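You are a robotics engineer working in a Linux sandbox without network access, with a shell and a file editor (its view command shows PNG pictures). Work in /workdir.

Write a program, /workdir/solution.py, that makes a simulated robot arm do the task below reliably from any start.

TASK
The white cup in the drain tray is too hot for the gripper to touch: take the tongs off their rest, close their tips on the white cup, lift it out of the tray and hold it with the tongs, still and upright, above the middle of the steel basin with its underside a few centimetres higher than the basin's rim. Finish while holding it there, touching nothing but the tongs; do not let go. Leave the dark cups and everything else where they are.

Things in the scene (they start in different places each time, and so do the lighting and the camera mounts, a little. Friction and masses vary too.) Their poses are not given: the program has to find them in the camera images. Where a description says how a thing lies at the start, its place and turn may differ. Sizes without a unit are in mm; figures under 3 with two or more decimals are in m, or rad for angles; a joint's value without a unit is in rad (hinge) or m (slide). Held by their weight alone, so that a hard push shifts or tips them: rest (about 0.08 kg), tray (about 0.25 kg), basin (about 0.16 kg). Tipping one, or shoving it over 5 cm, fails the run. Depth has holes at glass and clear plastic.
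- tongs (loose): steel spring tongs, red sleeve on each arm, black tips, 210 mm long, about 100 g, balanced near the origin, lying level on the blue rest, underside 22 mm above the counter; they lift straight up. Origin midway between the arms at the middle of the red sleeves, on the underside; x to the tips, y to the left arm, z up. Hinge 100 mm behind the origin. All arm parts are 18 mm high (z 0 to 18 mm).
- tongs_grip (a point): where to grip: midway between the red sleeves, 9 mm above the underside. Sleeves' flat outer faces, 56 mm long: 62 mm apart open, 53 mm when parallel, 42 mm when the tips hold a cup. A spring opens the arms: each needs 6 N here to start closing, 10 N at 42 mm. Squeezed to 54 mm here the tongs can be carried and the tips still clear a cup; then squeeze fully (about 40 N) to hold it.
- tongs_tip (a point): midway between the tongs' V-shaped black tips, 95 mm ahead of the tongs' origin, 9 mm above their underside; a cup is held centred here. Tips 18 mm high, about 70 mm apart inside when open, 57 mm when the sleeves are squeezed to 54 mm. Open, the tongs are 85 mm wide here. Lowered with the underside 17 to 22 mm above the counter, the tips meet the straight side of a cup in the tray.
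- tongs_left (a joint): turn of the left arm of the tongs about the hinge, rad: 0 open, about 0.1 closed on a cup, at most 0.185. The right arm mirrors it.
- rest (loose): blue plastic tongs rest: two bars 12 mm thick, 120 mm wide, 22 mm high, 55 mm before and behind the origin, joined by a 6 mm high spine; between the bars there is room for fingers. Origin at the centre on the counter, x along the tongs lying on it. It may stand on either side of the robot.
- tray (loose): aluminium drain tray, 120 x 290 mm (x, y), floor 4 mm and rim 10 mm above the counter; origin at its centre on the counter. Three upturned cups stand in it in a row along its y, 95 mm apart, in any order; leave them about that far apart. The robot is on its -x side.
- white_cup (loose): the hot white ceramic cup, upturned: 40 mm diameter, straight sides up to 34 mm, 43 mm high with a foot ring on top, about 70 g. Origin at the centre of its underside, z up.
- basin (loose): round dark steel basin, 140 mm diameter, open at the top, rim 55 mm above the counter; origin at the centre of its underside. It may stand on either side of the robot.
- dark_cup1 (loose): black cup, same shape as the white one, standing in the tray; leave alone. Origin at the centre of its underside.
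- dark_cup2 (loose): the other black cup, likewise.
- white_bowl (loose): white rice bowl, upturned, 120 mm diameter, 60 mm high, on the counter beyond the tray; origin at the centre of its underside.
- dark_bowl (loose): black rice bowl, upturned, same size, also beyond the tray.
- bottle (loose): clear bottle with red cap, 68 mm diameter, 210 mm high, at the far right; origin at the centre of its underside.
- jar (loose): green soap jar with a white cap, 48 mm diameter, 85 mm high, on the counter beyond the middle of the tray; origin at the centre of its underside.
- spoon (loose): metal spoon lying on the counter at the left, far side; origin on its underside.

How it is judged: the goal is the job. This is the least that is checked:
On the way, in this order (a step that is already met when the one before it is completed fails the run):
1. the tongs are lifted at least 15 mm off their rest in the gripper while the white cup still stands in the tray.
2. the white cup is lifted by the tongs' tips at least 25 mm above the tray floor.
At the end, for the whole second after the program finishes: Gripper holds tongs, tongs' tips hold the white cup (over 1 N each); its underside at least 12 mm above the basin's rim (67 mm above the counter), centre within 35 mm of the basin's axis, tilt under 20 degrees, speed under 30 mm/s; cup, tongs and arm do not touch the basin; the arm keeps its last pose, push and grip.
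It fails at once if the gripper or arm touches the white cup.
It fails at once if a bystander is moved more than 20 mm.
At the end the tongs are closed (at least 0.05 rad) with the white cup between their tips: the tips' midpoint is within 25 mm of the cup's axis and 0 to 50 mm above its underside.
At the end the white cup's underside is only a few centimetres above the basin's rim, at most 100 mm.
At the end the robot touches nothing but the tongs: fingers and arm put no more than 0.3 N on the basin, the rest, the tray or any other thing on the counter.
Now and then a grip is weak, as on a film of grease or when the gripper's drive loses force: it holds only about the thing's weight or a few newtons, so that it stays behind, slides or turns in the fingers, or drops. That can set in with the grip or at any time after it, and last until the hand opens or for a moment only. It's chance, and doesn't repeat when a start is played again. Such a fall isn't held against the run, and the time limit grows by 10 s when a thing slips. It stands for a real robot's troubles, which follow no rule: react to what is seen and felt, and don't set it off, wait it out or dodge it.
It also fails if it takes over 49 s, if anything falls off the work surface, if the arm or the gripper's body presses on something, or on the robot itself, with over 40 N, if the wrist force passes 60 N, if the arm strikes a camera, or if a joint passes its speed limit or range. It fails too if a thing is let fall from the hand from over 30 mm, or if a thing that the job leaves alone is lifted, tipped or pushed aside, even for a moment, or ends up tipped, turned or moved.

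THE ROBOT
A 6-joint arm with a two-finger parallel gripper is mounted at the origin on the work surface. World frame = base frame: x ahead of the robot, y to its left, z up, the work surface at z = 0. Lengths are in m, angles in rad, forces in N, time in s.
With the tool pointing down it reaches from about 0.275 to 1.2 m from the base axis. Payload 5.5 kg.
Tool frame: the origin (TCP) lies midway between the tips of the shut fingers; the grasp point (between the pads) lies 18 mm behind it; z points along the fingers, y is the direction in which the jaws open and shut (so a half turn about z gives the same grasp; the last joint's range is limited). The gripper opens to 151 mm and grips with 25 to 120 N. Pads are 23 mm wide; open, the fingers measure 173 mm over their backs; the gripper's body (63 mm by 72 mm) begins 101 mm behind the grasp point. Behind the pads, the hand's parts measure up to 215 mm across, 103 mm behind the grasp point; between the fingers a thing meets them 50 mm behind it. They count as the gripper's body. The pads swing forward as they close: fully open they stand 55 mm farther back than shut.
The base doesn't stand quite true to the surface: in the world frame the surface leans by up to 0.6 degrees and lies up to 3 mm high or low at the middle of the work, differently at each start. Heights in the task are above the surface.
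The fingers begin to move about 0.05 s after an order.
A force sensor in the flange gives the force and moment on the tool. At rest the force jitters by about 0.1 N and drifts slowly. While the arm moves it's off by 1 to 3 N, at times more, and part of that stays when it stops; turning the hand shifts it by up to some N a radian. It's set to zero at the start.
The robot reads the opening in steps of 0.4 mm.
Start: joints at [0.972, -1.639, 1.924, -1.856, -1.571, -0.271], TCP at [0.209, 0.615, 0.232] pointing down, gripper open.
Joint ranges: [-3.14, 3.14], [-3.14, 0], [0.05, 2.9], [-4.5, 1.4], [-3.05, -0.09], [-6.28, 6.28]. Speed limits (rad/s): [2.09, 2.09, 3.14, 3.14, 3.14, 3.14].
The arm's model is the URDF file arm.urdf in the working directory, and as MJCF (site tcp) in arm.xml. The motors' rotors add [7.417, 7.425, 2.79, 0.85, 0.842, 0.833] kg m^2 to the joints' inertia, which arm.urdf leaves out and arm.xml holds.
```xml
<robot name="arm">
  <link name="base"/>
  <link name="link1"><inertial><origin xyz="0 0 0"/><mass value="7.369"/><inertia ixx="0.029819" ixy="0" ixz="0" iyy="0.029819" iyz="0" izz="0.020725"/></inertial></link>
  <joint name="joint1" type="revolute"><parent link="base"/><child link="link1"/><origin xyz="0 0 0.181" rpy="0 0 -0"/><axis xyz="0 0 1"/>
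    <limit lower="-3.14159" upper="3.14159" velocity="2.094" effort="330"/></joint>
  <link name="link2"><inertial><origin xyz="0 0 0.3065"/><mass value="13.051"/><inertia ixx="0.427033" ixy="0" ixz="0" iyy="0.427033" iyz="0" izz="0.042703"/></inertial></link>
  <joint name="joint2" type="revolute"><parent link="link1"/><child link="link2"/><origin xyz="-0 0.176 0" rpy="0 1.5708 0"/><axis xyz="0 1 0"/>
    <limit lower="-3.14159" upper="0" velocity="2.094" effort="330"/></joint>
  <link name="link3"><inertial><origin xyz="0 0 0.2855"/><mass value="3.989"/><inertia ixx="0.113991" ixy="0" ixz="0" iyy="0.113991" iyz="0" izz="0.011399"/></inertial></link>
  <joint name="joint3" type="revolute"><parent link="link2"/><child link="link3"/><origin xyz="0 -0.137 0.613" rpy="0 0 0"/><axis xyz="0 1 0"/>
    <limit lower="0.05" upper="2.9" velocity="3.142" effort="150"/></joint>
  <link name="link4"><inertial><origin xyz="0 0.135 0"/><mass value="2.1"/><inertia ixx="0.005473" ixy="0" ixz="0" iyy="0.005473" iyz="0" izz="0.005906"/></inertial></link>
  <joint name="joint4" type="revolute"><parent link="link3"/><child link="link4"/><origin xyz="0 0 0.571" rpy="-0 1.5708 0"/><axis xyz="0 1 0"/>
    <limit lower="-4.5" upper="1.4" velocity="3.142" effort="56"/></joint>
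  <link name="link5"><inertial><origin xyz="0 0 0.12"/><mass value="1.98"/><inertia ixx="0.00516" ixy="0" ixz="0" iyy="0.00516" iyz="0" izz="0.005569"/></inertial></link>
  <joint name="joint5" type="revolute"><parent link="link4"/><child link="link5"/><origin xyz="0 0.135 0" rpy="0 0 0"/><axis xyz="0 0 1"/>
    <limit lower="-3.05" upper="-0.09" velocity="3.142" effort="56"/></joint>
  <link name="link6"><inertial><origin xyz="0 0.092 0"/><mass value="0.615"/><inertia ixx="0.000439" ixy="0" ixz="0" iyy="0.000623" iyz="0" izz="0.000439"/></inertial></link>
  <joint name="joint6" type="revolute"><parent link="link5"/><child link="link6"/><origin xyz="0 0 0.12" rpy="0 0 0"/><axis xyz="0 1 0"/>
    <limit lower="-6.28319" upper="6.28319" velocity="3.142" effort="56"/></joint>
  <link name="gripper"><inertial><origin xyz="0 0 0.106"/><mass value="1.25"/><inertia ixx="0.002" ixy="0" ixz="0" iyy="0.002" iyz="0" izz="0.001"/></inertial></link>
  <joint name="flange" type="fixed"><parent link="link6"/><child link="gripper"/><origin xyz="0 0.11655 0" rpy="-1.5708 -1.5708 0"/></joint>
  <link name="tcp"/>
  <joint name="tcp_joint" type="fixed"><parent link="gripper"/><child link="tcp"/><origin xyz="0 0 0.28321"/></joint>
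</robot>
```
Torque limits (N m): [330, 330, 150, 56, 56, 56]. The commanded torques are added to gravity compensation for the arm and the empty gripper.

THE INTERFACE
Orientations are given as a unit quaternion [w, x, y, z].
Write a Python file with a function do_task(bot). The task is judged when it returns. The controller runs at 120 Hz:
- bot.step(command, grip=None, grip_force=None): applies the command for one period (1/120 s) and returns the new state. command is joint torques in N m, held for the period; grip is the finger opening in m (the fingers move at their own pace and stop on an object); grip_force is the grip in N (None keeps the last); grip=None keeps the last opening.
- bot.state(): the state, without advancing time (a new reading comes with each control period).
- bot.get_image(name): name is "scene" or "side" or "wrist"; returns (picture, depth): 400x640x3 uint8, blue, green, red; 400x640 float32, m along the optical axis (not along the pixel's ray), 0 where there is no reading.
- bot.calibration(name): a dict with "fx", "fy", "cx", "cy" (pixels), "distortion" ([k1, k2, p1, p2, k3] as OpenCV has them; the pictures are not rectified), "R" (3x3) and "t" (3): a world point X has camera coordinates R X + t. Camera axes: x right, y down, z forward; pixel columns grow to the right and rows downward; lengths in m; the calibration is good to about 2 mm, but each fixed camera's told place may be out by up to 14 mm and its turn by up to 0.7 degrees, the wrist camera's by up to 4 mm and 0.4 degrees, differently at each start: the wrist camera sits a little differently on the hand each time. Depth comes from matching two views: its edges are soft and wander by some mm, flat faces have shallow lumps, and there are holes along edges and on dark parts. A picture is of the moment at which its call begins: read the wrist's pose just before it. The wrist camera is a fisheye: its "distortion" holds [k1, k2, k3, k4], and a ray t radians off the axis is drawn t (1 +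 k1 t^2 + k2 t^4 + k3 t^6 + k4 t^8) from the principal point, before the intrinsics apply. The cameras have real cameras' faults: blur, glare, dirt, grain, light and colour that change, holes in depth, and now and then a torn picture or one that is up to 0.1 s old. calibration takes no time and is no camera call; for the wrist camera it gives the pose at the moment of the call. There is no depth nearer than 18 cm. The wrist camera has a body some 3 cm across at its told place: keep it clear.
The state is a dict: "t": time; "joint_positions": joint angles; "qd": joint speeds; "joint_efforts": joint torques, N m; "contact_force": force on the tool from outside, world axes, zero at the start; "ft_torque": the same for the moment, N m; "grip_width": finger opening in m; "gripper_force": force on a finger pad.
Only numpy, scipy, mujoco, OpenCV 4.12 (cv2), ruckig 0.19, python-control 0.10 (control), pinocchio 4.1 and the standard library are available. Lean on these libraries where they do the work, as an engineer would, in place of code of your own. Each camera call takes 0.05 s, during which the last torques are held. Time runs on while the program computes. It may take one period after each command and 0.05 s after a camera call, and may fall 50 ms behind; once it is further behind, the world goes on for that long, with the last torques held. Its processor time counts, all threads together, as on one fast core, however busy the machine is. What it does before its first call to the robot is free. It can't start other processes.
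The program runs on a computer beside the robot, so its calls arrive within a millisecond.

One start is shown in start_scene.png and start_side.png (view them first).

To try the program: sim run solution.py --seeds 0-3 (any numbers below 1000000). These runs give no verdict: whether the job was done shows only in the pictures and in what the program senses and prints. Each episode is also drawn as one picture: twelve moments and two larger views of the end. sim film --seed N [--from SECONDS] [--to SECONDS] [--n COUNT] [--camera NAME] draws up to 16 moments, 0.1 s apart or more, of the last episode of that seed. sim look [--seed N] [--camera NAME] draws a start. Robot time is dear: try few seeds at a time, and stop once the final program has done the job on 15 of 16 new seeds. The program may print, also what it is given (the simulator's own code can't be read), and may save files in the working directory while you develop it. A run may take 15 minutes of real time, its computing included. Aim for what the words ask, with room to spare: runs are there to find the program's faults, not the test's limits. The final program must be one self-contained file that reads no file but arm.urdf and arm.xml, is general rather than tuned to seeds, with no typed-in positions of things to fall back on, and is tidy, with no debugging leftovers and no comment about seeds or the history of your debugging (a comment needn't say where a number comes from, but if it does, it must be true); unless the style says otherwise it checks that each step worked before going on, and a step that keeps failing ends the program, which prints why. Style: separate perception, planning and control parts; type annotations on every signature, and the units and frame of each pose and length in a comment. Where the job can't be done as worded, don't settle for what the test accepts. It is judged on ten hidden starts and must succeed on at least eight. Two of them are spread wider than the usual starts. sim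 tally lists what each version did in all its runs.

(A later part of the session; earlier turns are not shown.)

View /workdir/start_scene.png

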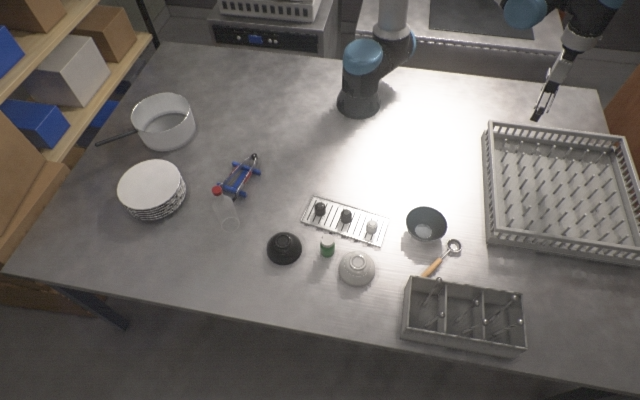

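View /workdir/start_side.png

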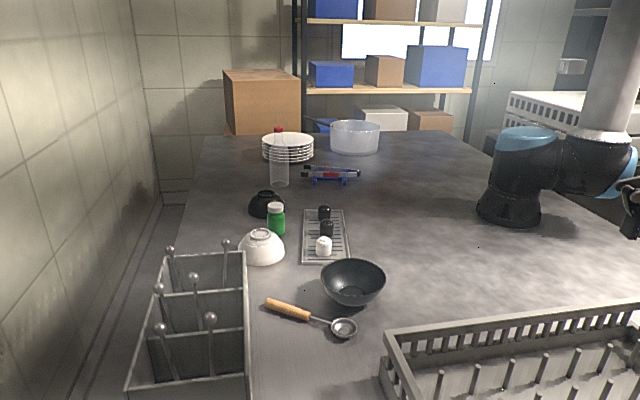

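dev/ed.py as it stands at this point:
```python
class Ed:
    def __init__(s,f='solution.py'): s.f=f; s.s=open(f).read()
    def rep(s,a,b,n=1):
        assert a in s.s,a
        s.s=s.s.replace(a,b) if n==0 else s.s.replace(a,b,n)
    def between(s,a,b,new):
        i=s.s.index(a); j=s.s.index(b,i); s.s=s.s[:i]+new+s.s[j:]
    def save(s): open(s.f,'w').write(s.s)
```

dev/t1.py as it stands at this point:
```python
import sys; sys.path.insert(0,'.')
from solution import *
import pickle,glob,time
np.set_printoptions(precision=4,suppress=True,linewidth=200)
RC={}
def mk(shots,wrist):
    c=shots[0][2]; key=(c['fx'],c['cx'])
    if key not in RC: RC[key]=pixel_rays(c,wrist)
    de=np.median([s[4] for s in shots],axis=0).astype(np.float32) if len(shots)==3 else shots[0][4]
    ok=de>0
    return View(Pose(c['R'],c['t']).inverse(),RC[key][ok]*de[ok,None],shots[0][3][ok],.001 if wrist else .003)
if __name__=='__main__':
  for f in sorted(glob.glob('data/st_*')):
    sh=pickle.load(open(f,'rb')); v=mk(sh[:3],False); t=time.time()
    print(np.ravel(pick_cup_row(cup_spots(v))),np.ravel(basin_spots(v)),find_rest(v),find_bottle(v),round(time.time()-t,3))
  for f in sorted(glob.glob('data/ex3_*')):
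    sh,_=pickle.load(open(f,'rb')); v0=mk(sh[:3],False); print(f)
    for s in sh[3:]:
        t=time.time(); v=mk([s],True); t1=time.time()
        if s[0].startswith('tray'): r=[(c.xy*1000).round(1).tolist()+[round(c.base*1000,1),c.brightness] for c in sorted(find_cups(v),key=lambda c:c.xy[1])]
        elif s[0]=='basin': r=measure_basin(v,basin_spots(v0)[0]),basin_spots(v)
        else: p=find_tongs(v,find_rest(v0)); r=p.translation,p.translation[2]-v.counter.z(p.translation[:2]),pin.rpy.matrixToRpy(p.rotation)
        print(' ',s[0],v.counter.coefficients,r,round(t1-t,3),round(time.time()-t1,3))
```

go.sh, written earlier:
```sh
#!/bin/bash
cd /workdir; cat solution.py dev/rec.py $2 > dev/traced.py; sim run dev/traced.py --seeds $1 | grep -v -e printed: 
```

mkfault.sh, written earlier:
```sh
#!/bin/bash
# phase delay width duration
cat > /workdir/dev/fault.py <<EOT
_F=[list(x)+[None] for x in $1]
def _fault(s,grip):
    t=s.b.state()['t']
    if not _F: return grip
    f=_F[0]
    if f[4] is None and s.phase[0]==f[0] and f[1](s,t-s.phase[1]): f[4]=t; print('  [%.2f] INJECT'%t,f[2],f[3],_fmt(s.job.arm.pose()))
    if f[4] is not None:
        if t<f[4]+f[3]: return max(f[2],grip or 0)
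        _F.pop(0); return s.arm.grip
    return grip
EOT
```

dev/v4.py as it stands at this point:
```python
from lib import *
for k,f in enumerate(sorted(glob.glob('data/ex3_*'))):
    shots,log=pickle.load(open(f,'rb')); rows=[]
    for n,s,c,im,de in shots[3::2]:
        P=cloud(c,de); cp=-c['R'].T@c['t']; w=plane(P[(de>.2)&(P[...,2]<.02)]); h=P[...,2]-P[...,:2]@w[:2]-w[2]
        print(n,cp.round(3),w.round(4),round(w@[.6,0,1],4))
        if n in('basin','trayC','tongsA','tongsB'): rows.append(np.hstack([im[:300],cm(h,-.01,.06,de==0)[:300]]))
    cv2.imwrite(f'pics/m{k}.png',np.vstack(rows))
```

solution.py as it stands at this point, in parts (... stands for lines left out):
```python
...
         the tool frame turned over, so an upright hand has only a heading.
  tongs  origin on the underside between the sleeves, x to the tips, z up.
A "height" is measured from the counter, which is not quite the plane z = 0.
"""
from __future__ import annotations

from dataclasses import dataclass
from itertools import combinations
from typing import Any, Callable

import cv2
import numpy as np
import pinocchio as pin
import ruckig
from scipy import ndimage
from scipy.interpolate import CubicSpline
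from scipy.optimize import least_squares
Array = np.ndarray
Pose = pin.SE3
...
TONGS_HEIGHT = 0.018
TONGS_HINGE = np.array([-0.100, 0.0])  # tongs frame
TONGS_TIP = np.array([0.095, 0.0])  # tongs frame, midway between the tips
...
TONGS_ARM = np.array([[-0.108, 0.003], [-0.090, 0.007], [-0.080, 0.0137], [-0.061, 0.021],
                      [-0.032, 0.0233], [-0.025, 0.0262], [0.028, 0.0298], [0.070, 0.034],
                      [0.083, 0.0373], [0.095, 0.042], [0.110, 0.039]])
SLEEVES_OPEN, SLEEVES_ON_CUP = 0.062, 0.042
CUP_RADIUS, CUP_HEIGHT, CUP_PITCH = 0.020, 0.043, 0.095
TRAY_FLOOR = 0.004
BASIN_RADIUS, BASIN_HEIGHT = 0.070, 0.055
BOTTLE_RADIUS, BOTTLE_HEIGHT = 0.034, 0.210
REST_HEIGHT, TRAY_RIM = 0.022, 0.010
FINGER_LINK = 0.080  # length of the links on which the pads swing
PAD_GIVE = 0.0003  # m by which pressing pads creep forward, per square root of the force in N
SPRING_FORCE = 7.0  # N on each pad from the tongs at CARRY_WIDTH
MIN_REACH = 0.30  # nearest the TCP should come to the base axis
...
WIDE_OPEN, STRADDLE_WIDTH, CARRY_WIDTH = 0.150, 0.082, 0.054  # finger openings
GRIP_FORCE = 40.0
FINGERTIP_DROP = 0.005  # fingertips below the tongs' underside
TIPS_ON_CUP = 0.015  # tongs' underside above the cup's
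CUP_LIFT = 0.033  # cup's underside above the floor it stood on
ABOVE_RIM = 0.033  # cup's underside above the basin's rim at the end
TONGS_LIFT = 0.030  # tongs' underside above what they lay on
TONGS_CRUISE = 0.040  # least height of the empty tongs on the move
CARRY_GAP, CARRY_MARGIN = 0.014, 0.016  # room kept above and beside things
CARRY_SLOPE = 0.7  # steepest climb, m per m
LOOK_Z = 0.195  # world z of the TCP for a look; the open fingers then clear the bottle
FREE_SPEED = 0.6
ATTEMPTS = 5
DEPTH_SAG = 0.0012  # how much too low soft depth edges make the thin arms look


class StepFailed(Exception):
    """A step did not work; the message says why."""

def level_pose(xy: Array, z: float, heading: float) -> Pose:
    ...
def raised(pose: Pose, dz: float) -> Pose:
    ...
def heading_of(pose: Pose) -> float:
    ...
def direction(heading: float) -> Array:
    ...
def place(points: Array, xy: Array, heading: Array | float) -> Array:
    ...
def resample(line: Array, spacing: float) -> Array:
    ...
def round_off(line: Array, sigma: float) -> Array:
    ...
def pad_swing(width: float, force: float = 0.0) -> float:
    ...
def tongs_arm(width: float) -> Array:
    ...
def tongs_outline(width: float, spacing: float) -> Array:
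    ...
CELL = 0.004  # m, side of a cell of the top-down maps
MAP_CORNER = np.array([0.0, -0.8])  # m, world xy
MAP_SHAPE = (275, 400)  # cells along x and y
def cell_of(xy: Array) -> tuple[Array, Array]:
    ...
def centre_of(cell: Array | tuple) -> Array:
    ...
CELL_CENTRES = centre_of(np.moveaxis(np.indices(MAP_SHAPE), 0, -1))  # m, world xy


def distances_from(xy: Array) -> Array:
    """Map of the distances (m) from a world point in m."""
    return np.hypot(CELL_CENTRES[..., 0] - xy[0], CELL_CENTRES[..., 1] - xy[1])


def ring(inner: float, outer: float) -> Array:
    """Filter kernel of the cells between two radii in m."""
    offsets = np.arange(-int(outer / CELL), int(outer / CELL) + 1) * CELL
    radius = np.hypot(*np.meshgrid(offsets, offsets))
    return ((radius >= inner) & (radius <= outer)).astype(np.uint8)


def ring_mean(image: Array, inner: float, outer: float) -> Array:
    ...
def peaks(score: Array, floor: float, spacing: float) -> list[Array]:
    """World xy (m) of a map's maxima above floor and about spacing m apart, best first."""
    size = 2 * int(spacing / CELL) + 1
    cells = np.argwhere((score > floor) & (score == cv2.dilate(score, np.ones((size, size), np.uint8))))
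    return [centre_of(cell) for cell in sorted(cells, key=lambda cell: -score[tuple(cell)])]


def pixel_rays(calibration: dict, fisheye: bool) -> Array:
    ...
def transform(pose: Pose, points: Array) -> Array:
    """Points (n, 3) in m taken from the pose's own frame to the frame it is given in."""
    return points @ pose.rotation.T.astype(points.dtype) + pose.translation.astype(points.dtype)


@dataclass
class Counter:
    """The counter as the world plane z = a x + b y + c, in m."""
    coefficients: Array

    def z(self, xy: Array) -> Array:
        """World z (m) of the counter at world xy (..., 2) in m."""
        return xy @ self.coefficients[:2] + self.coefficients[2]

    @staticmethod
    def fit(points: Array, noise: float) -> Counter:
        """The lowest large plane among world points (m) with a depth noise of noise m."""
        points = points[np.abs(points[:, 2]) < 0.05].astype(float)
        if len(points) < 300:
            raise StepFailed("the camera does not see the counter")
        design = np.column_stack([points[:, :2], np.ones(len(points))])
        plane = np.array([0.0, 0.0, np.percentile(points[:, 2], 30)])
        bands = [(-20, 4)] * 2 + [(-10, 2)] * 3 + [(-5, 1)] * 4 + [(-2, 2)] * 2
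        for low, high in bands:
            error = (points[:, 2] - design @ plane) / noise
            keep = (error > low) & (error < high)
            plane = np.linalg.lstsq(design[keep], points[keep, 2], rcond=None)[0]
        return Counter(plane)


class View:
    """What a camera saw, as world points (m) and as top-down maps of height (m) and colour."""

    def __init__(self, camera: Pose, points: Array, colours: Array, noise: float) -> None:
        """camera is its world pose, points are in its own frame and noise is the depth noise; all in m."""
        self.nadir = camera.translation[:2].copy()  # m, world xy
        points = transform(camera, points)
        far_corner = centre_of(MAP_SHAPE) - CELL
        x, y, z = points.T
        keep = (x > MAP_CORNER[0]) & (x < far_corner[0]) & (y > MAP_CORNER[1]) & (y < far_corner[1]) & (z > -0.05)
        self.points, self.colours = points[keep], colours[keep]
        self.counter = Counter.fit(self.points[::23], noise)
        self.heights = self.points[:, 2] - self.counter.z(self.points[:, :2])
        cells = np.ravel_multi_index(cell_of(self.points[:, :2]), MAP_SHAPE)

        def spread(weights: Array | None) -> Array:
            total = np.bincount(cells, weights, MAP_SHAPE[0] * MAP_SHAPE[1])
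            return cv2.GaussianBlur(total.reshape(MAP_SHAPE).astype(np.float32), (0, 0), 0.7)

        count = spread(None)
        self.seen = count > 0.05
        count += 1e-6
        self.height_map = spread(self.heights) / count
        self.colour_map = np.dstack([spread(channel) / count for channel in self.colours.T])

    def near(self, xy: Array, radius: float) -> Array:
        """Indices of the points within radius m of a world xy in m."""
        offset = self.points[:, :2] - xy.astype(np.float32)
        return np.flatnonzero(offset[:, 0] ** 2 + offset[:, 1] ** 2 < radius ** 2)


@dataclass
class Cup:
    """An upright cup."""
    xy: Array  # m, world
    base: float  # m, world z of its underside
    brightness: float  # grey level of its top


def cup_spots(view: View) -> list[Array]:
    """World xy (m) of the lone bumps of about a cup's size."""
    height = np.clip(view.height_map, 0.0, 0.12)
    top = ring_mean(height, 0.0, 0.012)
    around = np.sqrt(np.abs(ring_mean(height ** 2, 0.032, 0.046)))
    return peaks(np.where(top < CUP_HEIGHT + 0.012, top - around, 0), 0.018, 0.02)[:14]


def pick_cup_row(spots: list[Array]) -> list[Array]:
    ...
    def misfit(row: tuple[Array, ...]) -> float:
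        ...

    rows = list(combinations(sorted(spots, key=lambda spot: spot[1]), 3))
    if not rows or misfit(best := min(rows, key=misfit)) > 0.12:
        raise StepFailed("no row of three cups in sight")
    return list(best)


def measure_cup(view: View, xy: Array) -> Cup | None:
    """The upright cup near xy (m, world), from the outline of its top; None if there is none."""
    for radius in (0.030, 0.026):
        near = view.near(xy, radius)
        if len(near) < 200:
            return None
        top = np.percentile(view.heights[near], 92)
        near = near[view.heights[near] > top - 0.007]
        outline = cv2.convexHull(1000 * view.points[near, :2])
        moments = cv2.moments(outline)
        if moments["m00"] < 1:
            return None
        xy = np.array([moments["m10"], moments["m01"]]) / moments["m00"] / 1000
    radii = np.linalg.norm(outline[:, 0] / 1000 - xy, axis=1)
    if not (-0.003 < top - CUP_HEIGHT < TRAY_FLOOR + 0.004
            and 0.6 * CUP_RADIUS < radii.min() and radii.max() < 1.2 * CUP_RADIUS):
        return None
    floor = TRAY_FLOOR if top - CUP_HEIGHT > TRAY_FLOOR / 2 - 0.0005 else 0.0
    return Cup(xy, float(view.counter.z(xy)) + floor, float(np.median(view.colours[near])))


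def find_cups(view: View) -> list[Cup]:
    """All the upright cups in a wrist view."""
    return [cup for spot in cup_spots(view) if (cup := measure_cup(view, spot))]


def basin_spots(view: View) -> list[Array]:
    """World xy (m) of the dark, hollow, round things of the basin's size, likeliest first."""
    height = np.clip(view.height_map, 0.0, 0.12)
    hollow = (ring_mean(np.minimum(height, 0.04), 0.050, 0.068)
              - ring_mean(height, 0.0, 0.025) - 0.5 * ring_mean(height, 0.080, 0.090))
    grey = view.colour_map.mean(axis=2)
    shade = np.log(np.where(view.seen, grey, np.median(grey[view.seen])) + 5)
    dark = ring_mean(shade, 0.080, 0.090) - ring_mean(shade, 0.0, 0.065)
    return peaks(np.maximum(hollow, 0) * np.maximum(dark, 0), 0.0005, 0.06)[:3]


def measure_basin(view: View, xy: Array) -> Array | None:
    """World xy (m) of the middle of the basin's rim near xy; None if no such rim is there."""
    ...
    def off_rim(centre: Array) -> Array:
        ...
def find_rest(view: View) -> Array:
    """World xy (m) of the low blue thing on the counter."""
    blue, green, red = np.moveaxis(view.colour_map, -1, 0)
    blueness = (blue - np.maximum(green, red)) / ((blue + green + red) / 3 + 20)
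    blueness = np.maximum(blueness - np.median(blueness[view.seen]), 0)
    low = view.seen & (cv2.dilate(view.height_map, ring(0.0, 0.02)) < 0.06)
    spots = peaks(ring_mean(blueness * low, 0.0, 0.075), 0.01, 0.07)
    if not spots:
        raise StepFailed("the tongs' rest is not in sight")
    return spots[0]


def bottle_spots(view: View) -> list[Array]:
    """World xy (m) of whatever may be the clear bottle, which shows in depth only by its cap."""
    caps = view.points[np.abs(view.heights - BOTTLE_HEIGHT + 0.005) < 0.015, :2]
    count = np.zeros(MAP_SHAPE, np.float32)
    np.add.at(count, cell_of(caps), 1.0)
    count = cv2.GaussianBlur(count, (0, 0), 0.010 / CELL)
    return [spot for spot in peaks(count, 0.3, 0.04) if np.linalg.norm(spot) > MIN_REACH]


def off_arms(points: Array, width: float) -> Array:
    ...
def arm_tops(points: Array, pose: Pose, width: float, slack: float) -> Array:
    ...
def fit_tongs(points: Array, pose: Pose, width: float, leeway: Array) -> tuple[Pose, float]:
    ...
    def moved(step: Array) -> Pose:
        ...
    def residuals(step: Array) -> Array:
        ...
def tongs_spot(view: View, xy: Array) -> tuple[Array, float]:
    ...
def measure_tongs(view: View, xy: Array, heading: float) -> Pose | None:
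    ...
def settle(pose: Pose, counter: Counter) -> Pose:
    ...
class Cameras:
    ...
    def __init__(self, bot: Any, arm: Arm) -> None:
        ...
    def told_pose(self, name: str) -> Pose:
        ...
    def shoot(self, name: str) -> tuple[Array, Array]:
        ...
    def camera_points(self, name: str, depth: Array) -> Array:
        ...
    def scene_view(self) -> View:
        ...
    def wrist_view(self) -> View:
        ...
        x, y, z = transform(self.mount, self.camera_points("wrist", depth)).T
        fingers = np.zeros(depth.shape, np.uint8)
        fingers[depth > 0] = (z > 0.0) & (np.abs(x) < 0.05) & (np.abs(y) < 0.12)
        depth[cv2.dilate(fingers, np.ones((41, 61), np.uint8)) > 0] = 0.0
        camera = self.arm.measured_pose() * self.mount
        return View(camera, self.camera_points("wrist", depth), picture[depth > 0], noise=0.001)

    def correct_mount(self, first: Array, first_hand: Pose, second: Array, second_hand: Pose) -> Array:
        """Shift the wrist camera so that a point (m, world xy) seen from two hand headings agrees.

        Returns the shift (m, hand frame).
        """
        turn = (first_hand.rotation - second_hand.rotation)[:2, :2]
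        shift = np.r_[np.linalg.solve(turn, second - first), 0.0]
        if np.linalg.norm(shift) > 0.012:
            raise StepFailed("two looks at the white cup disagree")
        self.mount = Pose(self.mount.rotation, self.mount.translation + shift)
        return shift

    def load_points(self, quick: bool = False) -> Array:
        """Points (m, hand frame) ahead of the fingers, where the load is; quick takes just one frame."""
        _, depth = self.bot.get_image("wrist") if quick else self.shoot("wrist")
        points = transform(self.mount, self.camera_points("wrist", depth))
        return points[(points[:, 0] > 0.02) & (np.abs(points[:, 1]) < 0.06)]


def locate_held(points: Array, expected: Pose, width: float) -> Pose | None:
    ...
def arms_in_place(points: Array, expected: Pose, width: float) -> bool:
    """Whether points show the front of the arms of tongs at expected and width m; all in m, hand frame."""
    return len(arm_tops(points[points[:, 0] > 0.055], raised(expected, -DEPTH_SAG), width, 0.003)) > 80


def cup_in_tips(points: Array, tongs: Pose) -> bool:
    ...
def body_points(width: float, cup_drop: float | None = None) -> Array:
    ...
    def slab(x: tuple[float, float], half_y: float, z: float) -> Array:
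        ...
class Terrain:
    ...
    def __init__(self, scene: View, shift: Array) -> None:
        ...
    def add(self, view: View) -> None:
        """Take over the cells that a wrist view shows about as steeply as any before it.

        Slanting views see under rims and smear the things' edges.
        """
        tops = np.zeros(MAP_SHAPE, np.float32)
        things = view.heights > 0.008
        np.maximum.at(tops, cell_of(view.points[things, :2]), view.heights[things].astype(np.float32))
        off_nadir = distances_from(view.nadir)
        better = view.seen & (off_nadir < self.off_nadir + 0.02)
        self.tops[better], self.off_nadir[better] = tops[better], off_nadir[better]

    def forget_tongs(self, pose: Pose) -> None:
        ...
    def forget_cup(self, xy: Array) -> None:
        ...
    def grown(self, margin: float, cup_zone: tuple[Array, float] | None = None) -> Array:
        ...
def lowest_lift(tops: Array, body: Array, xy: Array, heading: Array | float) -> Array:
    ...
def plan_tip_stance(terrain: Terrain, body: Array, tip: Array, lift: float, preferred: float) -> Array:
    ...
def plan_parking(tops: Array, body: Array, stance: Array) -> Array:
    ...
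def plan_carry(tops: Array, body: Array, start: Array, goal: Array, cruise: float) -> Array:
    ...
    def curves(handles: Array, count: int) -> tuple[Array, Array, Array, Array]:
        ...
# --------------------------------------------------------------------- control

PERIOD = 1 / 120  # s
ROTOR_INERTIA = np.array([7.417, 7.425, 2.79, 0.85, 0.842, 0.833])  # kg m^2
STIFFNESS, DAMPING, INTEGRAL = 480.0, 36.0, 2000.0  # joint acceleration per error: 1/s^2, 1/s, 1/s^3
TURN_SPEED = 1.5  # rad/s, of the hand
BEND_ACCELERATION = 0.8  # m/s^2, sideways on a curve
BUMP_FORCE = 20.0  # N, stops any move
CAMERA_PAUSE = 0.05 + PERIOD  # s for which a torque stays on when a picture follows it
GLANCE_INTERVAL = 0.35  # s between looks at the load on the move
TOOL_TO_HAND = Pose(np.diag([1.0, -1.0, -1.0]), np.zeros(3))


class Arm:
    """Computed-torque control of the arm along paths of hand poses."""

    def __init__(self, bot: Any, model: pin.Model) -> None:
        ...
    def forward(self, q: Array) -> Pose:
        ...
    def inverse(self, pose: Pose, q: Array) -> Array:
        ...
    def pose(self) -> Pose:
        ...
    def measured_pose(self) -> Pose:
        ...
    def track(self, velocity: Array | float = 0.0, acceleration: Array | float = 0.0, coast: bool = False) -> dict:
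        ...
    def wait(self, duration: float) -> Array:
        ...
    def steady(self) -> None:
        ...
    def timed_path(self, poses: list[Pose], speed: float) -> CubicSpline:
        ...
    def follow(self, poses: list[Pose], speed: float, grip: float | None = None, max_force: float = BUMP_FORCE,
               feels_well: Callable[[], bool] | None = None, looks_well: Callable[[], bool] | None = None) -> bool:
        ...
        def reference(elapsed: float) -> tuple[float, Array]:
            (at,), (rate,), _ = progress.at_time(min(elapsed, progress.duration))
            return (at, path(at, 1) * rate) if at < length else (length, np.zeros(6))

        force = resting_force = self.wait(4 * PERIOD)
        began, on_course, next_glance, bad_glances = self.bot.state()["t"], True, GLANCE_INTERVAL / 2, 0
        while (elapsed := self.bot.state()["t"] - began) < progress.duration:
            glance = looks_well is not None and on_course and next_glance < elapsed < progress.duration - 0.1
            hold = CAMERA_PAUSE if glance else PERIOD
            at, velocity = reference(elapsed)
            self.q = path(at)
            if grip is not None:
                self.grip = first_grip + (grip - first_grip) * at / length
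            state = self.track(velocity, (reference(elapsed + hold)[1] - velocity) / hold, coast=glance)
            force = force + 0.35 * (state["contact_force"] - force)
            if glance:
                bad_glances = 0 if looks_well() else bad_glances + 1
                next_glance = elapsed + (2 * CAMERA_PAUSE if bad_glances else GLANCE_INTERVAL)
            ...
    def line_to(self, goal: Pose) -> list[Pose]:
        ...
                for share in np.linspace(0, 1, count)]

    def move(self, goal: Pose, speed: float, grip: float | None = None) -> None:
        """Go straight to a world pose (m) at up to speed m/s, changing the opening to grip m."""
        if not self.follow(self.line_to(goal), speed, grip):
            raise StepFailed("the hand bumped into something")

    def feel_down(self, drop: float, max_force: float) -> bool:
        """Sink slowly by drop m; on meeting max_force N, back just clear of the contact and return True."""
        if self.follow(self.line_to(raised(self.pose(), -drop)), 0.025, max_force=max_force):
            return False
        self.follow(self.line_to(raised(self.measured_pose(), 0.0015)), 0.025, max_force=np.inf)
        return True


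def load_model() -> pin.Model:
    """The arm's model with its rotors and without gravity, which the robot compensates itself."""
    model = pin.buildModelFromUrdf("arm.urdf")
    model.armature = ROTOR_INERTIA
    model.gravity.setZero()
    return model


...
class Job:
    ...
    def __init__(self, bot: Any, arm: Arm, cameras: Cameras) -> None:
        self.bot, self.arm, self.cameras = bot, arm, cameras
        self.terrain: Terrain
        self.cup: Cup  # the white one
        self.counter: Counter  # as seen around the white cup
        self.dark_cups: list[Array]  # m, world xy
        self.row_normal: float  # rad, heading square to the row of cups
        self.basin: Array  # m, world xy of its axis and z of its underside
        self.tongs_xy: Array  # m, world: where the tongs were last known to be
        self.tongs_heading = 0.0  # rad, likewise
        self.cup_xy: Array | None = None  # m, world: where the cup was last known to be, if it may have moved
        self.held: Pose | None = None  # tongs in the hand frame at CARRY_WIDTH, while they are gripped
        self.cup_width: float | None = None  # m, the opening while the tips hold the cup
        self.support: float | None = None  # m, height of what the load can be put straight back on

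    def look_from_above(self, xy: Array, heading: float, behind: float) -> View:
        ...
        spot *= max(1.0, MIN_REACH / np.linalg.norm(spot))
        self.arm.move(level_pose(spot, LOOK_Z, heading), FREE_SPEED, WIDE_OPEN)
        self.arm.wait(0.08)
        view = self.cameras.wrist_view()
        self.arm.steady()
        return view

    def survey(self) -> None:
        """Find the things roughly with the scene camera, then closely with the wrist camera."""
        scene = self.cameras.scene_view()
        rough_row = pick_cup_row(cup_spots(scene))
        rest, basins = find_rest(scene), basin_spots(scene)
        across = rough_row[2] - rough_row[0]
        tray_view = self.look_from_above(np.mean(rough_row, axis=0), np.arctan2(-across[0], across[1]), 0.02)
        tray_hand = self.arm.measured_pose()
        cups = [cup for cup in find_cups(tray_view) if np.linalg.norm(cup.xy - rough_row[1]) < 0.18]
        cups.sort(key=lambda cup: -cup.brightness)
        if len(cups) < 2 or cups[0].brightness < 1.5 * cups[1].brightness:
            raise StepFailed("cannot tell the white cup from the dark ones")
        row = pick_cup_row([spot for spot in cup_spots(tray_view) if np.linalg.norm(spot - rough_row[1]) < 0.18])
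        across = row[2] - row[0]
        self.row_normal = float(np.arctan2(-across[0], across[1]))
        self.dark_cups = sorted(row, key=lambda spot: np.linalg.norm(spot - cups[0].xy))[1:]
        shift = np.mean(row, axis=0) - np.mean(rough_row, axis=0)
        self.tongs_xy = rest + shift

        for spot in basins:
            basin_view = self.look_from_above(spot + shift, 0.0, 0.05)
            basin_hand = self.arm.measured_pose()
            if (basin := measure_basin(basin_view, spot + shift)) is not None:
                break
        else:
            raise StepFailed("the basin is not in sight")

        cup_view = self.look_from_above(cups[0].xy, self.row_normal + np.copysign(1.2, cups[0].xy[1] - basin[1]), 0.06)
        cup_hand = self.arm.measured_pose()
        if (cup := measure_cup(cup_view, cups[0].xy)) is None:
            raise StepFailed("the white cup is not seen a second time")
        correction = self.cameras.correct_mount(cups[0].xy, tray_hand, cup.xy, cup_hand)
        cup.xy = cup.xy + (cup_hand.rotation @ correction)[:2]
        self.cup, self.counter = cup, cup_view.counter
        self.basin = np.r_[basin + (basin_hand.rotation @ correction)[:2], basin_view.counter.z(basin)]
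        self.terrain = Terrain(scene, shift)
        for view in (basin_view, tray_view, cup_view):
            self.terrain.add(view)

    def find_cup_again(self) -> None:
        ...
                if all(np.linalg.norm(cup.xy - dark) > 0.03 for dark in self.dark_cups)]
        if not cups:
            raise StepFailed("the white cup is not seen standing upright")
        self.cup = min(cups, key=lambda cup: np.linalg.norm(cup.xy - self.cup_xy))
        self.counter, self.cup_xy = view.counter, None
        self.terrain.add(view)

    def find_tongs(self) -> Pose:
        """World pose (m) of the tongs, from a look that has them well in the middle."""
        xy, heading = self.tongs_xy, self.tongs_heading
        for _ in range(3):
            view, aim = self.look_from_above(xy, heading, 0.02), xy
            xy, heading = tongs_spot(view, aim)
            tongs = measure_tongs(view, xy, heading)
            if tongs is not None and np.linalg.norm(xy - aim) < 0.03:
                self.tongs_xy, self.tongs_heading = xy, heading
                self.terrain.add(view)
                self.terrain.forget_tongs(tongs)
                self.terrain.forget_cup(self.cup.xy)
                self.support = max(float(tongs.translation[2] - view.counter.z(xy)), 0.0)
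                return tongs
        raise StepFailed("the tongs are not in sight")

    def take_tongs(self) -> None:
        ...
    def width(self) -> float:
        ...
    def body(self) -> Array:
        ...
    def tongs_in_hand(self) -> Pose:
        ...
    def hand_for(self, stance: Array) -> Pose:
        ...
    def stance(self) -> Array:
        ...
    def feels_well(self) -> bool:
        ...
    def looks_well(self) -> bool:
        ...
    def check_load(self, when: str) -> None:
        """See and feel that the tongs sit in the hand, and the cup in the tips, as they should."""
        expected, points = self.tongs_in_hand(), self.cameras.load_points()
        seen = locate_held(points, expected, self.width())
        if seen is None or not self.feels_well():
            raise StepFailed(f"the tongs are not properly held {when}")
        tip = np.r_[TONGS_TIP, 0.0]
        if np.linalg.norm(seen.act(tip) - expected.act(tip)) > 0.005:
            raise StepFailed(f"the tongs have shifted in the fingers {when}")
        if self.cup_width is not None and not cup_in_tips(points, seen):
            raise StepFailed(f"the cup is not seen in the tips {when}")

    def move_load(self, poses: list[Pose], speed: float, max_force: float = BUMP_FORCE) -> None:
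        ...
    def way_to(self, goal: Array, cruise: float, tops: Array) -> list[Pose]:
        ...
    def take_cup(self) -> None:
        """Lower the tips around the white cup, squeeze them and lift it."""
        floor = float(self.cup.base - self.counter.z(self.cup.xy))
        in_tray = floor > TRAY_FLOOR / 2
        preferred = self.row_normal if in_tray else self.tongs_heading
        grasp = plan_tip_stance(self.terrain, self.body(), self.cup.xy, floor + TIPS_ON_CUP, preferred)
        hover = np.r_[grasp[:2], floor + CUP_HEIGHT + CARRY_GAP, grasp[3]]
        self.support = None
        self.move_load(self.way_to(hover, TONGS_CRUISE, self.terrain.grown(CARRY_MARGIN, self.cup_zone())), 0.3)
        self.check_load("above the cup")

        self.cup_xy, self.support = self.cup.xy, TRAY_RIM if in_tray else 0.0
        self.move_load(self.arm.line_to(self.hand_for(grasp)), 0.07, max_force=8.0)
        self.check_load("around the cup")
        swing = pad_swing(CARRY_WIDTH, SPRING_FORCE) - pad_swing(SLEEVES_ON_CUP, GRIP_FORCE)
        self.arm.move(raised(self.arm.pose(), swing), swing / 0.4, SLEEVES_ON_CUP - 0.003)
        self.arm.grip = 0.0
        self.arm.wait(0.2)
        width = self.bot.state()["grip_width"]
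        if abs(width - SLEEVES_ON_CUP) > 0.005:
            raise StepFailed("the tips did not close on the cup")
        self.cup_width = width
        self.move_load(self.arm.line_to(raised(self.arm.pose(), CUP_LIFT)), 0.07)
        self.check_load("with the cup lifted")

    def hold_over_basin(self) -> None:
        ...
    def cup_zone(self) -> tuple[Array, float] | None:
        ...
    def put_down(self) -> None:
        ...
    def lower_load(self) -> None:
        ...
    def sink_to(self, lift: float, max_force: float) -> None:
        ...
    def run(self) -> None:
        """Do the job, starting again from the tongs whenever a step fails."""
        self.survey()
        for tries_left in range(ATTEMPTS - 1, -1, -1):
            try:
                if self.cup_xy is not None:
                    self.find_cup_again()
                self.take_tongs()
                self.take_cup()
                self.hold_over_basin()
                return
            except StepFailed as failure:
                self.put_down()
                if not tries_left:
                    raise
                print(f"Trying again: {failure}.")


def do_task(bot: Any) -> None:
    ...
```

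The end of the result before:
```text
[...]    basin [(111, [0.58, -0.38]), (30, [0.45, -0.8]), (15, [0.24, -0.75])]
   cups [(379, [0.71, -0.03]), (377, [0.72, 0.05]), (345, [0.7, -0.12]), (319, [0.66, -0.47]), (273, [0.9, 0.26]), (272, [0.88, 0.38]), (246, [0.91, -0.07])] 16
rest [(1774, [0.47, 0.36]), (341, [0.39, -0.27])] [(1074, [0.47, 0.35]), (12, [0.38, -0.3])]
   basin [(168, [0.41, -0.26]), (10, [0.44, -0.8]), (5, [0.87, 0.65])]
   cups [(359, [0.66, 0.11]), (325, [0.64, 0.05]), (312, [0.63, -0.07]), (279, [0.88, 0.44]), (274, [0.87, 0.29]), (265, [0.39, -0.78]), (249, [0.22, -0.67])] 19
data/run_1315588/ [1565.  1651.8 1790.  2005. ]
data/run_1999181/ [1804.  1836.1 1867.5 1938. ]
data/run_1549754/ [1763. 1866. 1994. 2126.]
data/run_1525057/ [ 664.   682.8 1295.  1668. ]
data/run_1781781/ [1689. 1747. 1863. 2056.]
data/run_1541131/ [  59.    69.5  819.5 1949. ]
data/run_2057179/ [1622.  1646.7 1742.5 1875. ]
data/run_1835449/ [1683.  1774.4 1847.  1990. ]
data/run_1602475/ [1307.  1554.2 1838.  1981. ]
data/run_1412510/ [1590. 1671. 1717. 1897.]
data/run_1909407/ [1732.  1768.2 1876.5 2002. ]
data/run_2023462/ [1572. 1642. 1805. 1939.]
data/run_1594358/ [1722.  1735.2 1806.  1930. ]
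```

```bash
cd /workdir; python3 - <<'EOF'
import sys; sys.path.insert(0,'dev')
from ed import Ed
e=Ed()
e.rep("from itertools import combinations","from itertools import combinations, product")
e.rep("        self.nadir = camera.translation[:2].copy()  # m, world xy\n","        self.camera = camera\n")
e.rep("distances_from(view.nadir)","distances_from(view.camera.translation)")
e.rep('''    """World xy (m) of a map's maxima above floor and about spacing m apart, best first."""
    size = 2 * int(spacing / CELL) + 1
    cells = np.argwhere((score > floor) & (score == cv2.dilate(score, np.ones((size, size), np.uint8))))
''','''    """World xy (m) of a map's maxima in the work area, above floor and about spacing m apart, best first."""
    size = 2 * int(spacing / CELL) + 1
    cells = np.argwhere(WORK_AREA & (score > floor) & (score == cv2.dilate(score, np.ones((size, size), np.uint8))))
''')
e.rep('''def ring(inner''','''# The cells ahead of the robot that are clear of its base and that it can look at from above.
WORK_AREA = (distances_from(np.zeros(2)) > 0.25) & (distances_from(np.array([0.5, 0.0])) < 0.68)


def ring(inner''')
e.rep("return [spot for spot in peaks(count, 0.3, 0.04) if np.linalg.norm(spot) > MIN_REACH]","return peaks(count, 0.3, 0.04)")
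e.between("def cup_spots","def measure_cup",'''def cup_likeness(view: View) -> Array:
    """Map of how far (m) a lone bump of about a cup's size stands out of its surroundings."""
    height = np.clip(view.height_map, 0.0, 0.12)
    top = ring_mean(height, 0.0, 0.012)
    around = np.sqrt(np.abs(ring_mean(height ** 2, 0.032, 0.046)))
    return np.where(top < CUP_HEIGHT + 0.012, top - around, 0)


def cup_rows(view: View) -> list[Array]:
    """Threes of bumps that stand like the cups in the tray, as world xy (m) in order of y; likeliest first."""
    likeness = cup_likeness(view)

    def misfit(row: Array) -> float:
        span = row[2] - row[0]
        return (abs(np.linalg.norm(span) - 2 * CUP_PITCH) + np.linalg.norm(row[1] - (row[0] + row[2]) / 2)
                + 0.1 * abs(span[0]) + 4 * np.maximum(0.033 - likeness[cell_of(row)], 0).sum())

    spots = sorted(peaks(likeness, 0.018, 0.02)[:12], key=lambda spot: spot[1])
    return sorted((row for row in map(np.array, combinations(spots, 3)) if misfit(row) < 0.16), key=misfit)


def row_normal(row: Array) -> float:
    """Heading (rad), away from the robot, that is square to a row of cups (m, world xy)."""
    span = row[2] - row[0]
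    return float(np.arctan2(-span[0], span[1]))


''')
e.between("def find_cups","def basin_spots",'''def find_cups(view: View) -> list[Cup]:
    """All the upright cups in a wrist view."""
    return [cup for spot in peaks(cup_likeness(view), 0.015, 0.02)[:12] if (cup := measure_cup(view, spot))]


def pick_white_cup(view: View, row: Array) -> Cup | None:
    """The one cup of a row (m, world xy) that is much brighter than the others; None if that is unclear."""
    shades = [np.median(view.colours[view.near(spot, CUP_RADIUS * 0.7)]) for spot in row]
    second, first = np.argsort(shades)[1:]
    return measure_cup(view, row[first]) if shades[first] > 1.3 * shades[second] else None


''')
e.rep("    brightness: float  # grey level of its top\n","")
e.rep("floor, float(np.median(view.colours[near])))","floor)")
e.rep("np.maximum(blueness - np.median(blueness[view.seen]), 0)","np.maximum(blueness - np.median(blueness[view.seen]) - 0.09, 0)")
e.rep("0.0, 0.075), 0.01, 0.07)","0.0, 0.075), 0.0005, 0.07)")
e.rep("width, 0.003)) > 80","width, 0.003)) > 200")
e.between("    def correct_mount","    def load_points",'''    def correct_mount(self, first: View, first_xy: Array, second: View, second_xy: Array) -> Array:
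        """Shift the wrist camera sideways on the hand so that two views agree on a point (m, world xy).

        The hand's heading must differ between the views. Returns the shift (m, camera frame).
        """
        sideways = self.mount.rotation.T[:, :2]
        turn = (first.camera.rotation - second.camera.rotation)[:2] @ sideways
        shift = sideways @ np.linalg.solve(turn, second_xy - first_xy)
        if np.linalg.norm(shift) > 0.015:
            raise StepFailed("two looks at the white cup disagree")
        self.mount = self.mount * Pose(np.eye(3), shift)
        return shift

''')
e.rep('''    def near(self, xy''','''    def correct(self, shift: Array) -> Array:
        """Move the points to suit a shift (m, camera frame) of the camera; returns their move (m, world xy)."""
        move = (self.camera.rotation @ shift)[:2]
        self.points[:, :2] += move.astype(np.float32)
        return move

    def near(self, xy''')
e.between("    def feel_down","def load_model",'''    def feel_down(self, drop: float, max_force: float) -> None:
        """Sink slowly by drop m, but on meeting max_force N from below back just clear of the contact."""
        start, resting_force = self.pose(), self.wait(6 * PERIOD)
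        for depth in np.linspace(0.0, drop, int(drop / (FEEL_SPEED * PERIOD)) + 2):
            before, self.q = self.q, self.inverse(raised(start, -depth), self.q)
            if self.track((self.q - before) / PERIOD)["contact_force"][2] - resting_force[2] > max_force:
                self.q = self.inverse(raised(self.measured_pose(), 0.001), self.q)
                break
        self.wait(0.1)


''')
e.rep("BUMP_FORCE = 20.0","FEEL_SPEED = 0.02  # m/s, towards an expected contact\nBUMP_FORCE = 20.0")
e.rep("GLANCE_INTERVAL = 0.35","GLANCE_INTERVAL = 0.25")
e.rep("2 * CAMERA_PAUSE if bad_glances","1.5 * CAMERA_PAUSE if bad_glances")
e.rep("self.row_normal: float","self.tray_heading: float")
e.between("    def survey(self)","    def find_tongs",'''    def survey_tray(self, rough_rows: list[Array]) -> tuple[View, Array, Cup, Array]:
        """Look closely at likely rows of cups (m, world xy) until one holds the white cup.

        Returns the view, the row, the cup, and how far (m, world xy) the rough row was off.
        """
        for rough, turn in product(rough_rows[:2], (0.0, 0.3)):
            view = self.look_from_above(rough.mean(axis=0), row_normal(rough) + turn, 0.03)
            for row in cup_rows(view)[:1]:
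                offset = (row - rough).mean(axis=0)
                if np.linalg.norm(offset) < 0.06 and (cup := pick_white_cup(view, row)):
                    return view, row, cup, offset
        raise StepFailed("the white cup is not found in the tray")

    def survey_basin(self, spots: list[Array]) -> tuple[View, Array]:
        """Look closely at likely places (m, world xy) until one is the basin; returns the view and its world xy (m)."""
        for spot, heading in product(spots, (0.0, 0.5)):
            view = self.look_from_above(spot, heading, 0.04)
            if (xy := measure_basin(view, spot)) is not None:
                return view, xy
        raise StepFailed("the basin is not found")

    def survey_cup(self, xy: Array, headings: Array) -> tuple[View, Cup]:
        """Look at the cup at world xy (m) with one hand heading (rad) after another until it is measured."""
        for heading in headings:
            view = self.look_from_above(xy, heading, 0.06)
            if cup := measure_cup(view, xy):
                return view, cup
        raise StepFailed("the white cup is not seen a second time")

    def survey(self) -> None:
        """Find the things roughly with the scene camera, then closely with the wrist camera.

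        Two looks at the white cup, with the hand turned between them, also give the wrist camera's true place.
        """
        scene = self.cameras.scene_view()
        rest, basins = find_rest(scene), basin_spots(scene)
        tray_view, row, first_cup, offset = self.survey_tray(cup_rows(scene))
        basin_view, basin = self.survey_basin([spot + offset for spot in basins])
        self.tray_heading, self.tongs_xy = row_normal(row), rest + offset
        self.dark_cups = sorted(row, key=lambda spot: np.linalg.norm(spot - first_cup.xy))[1:]
        cup_view, self.cup = self.survey_cup(first_cup.xy, self.tray_heading + np.array([-1.2, -1.5, -1.0]))

        shift = self.cameras.correct_mount(tray_view, first_cup.xy, cup_view, self.cup.xy)
        self.cup.xy = self.cup.xy + cup_view.correct(shift)
        self.basin = np.r_[basin + basin_view.correct(shift), basin_view.counter.z(basin)]
        self.counter = cup_view.counter
        self.terrain = Terrain(scene, offset + tray_view.correct(shift))
        for view in (basin_view, tray_view, cup_view):
            self.terrain.add(view)

    def find_cup_again(self) -> None:
        """Look for the white cup around where the tongs last had it."""
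        for turn, behind in ((0.0, 0.03), (0.6, -0.03), (-0.6, 0.08)):
            view = self.look_from_above(self.cup_xy, self.tongs_heading + turn, behind)
            cups = [cup for cup in find_cups(view)
                    if all(np.linalg.norm(cup.xy - dark) > 0.03 for dark in self.dark_cups)]
            if cups:
                break
        else:
            raise StepFailed("the white cup is no longer seen standing upright")
        self.cup = min(cups, key=lambda cup: np.linalg.norm(cup.xy - self.cup_xy))
        if np.linalg.norm(self.cup.xy - self.basin[:2]) < BASIN_RADIUS - CUP_RADIUS:
            raise StepFailed("the white cup has fallen into the basin, where level tongs cannot reach it")
        self.counter, self.cup_xy = view.counter, None
        self.terrain.add(view)

''')
e.rep("self.row_normal if in_tray","self.tray_heading if in_tray")
e.rep('''        tip = np.r_[TONGS_TIP, 0.0]
        if np.linalg.norm(seen.act(tip) - expected.act(tip)) > 0.005:
''','''        tip = np.r_[TONGS_TIP, 0.0]
        if np.any(np.abs(seen.act(tip) - expected.act(tip)) > [0.005, 0.007, 0.0045]):
''')
e.rep('''            try:
                if self.cup_xy is not None:
                    self.find_cup_again()
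''','''            if self.cup_xy is not None:
                self.find_cup_again()
            try:
''')
e.rep("ATTEMPTS = 5","ATTEMPTS = 4")
e.save()
EOF
cat > dev/t4.py <<'EOF'
from t1 import *
for f in sorted(glob.glob('data/st_*')):
    sh=pickle.load(open(f,'rb')); v=mk(sh[:3],False); t=time.time(); R=cup_rows(v)
    print(np.ravel(R[0]),len(R),np.ravel(basin_spots(v)),find_rest(v),bottle_spots(v),round(time.time()-t,3))
for f in sorted(glob.glob('data/ex3_*')):
    sh,_=pickle.load(open(f,'rb'))
    for s in sh[3::2]:
        if s[0]=='trayB':
            v=mk([s],True); print(pick_white_cup(v,cup_rows(v)[0]))
EOF
python3 dev/t4.py
F="grep -v -e survey -e drawn -e correct_m -e held.exp"
dev/mkfault.sh "[('take_cup',lambda s,t:s.job.support is not None and t>1 and s.job.stance()[2]<.0195,.068,.4),('take_cup',lambda s,t:s.job.cup_width and s.job.stance()[2]>.04,.068,.4)]"; dev/go.sh 15 dev/fault.py | $F
dev/mkfault.sh "[('take_tongs',lambda s,t:s.job.held is not None,.066,.8),('hold_over_basin',lambda s,t:t>1.3,.068,.4)]"; dev/go.sh 16 dev/fault.py | $F
```

```text
[ 0.566 -0.166  0.574 -0.074  0.578  0.014] 1 [ 0.578 -0.318  0.586 -0.122  0.778 -0.066] [0.43  0.426] [array([ 0.734, -0.342])] 0.041
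[ 0.578 -0.118  0.566 -0.03   0.574  0.05 ] 1 [ 0.378 -0.286  0.554 -0.078  0.87   0.318] [0.422 0.25 ] [array([ 0.718, -0.306])] 0.041
[ 0.618 -0.054  0.594  0.034  0.57   0.126] 1 [ 0.498 -0.37   0.578  0.082  0.63   0.006] [0.522 0.342] [array([ 0.73 , -0.386])] 0.036
[ 0.642 -0.082  0.618  0.03   0.606  0.102] 1 [0.522 0.378 0.874 0.23  0.866 0.33 ] [ 0.358 -0.326] [array([ 0.694, -0.286])] 0.036
[ 0.49  -0.122  0.486 -0.034  0.49   0.066] 1 [ 0.49  -0.266  0.874  0.314  0.506 -0.174] [0.566 0.31 ] [array([ 0.694, -0.342])] 0.037
[ 0.498 -0.17   0.498 -0.082  0.486  0.018] 1 [ 0.41   0.306  0.858  0.306  0.494 -0.034] [ 0.502 -0.334] [array([ 0.758, -0.386])] 0.037
[ 0.642 -0.13   0.63  -0.038  0.61   0.058] 1 [0.43  0.406 0.858 0.314 0.622 0.574] [ 0.45  -0.262] [array([ 0.678, -0.346])] 0.039
[ 0.63  -0.15   0.654 -0.03   0.658  0.042] 6 [0.586 0.37  0.874 0.318 0.246 0.418] [ 0.478 -0.358] [array([ 0.762, -0.334])] 0.037
[ 0.666 -0.102  0.686 -0.006  0.69   0.082] 5 [ 0.47   0.238  0.422 -0.67   0.874  0.334] [ 0.45  -0.234] [array([ 0.722, -0.266])] 0.036
[ 0.67  -0.102  0.674 -0.018  0.69   0.086] 4 [ 0.41  -0.33   0.906  0.218  0.526  0.486] [0.474 0.386] [array([ 0.702, -0.342])] 0.036
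[ 0.65  -0.102  0.65  -0.014  0.65   0.074] 4 [ 0.522 -0.41   0.866  0.306  0.67  -0.282] [0.482 0.286] [array([ 0.73 , -0.278])] 0.037
[0.514 0.01  0.538 0.102 0.542 0.198] 1 [0.402 0.362 0.886 0.31  0.53  0.054] [ 0.446 -0.306] [array([ 0.722, -0.306])] 0.036
Cup(xy=array([ 0.6568, -0.1255]), base=0.0034025381121245485)
Cup(xy=array([ 0.6469, -0.0296]), base=0.011768951571052863)
Cup(xy=array([ 0.6785, -0.0173]), base=0.0047852366738321)
None
seed 15: ran (45.78 s, 0.35 s of it while the program computed)
  peaks (forces smoothed over 0.04 s; joint_speed as a share of its limit): {'wrist_N': 4.86, 'joint_speed': 0.69}
      [8.4-8.4] measure_tongs ([455.1, -238.8, 21.6], [0.0, 0.4, -15.1])
      [6.5-13.2] take_tongs 
      [13.2-13.2] plan_tip_stance [0.5788, -0.0349, 0.019, -0.0624]
      [13.2] way len 0.36 lift 0.040-0.061
      [16.52] INJECT 0.068 0.4 ([578.8, -34.9, 11.6], [-0.0, -0.0, -3.6])
      [13.2-16.6] take_cup FAILED the load slipped or met something
      [16.6-18.1] put_down 
    Trying again: the load slipped or met something.
      [18.1-19.2] find_cup_again 
      [20.3-20.4] measure_tongs ([577.5, -34.2, 8.3], [0.0, -3.9, -3.7])
      [19.2-25.0] take_tongs 
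      [25.0-25.0] plan_tip_stance [0.5782, -0.0349, 0.019, -0.0624]
      [25.0] way len 0.04 lift 0.036-0.061
      [28.79] INJECT 0.068 0.4 ([578.8, -34.9, 36.1], [-0.0, -0.0, -3.6])
      [25.0-29.0] take_cup FAILED the load slipped or met something
      [29.0-30.3] put_down 
    Trying again: the load slipped or met something.
      [30.3-31.4] find_cup_again 
      [32.5-32.6] measure_tongs ([572.8, -35.0, 8.1], [0.0, -3.8, -3.6])
      [31.4-37.2] take_tongs 
      [37.2-37.2] plan_tip_stance [0.5634, -0.0357, 0.019, -0.0624]
      [37.2] way len 0.04 lift 0.036-0.061
      [37.2-41.7] take_cup 
      [41.7-41.7] plan_tip_stance [0.5043, 0.2754, 0.1015, -0.0624]
      [41.7] way len 0.35 lift 0.048-0.101
      [41.7-44.3] hold_over_basin 
    data/run_1289682.pkl
1 run
seed 16: ran (33.37 s, 0.17 s of it while the program computed)
  peaks (forces smoothed over 0.04 s; joint_speed as a share of its limit): {'wrist_N': 6.07, 'joint_speed': 0.7}
      [7.8-7.8] measure_tongs ([523.8, 193.7, 26.5], [0.0, 0.1, -8.4])
      [11.49] INJECT 0.066 0.8 ([523.8, 193.7, 17.6], [0.0, 0.1, -8.4])
      [6.0-12.5] take_tongs FAILED the tongs are not properly held when lifted
      [12.5-13.8] put_down 
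    Trying again: the tongs are not properly held when lifted.
      [14.8-14.8] measure_tongs ([523.5, 193.5, 26.3], [0.0, 0.1, -8.3])
      [13.8-19.4] take_tongs 
      [19.4-19.4] plan_tip_stance [0.4094, -0.0651, 0.019, 0.0624]
      [19.4] way len 0.30 lift 0.045-0.063
      [19.4-24.8] take_cup 
      [24.8-24.8] plan_tip_stance [0.3503, -0.3003, 0.1029, 0.0624]
      [24.8] way len 0.35 lift 0.048-0.103
      [26.10] INJECT 0.068 0.4 ([299.8, -195.7, 80.4], [-0.0, 0.0, 3.6])
      [24.8-26.4] hold_over_basin FAILED the load slipped or met something
      [26.4-27.6] put_down 
    Trying again: the load slipped or met something.
      [27.6-32.0] find_cup_again FAILED the white cup is no longer seen standing upright
    Giving up: the white cup is no longer seen standing upright.
    data/run_1343684.pkl
1 run
```

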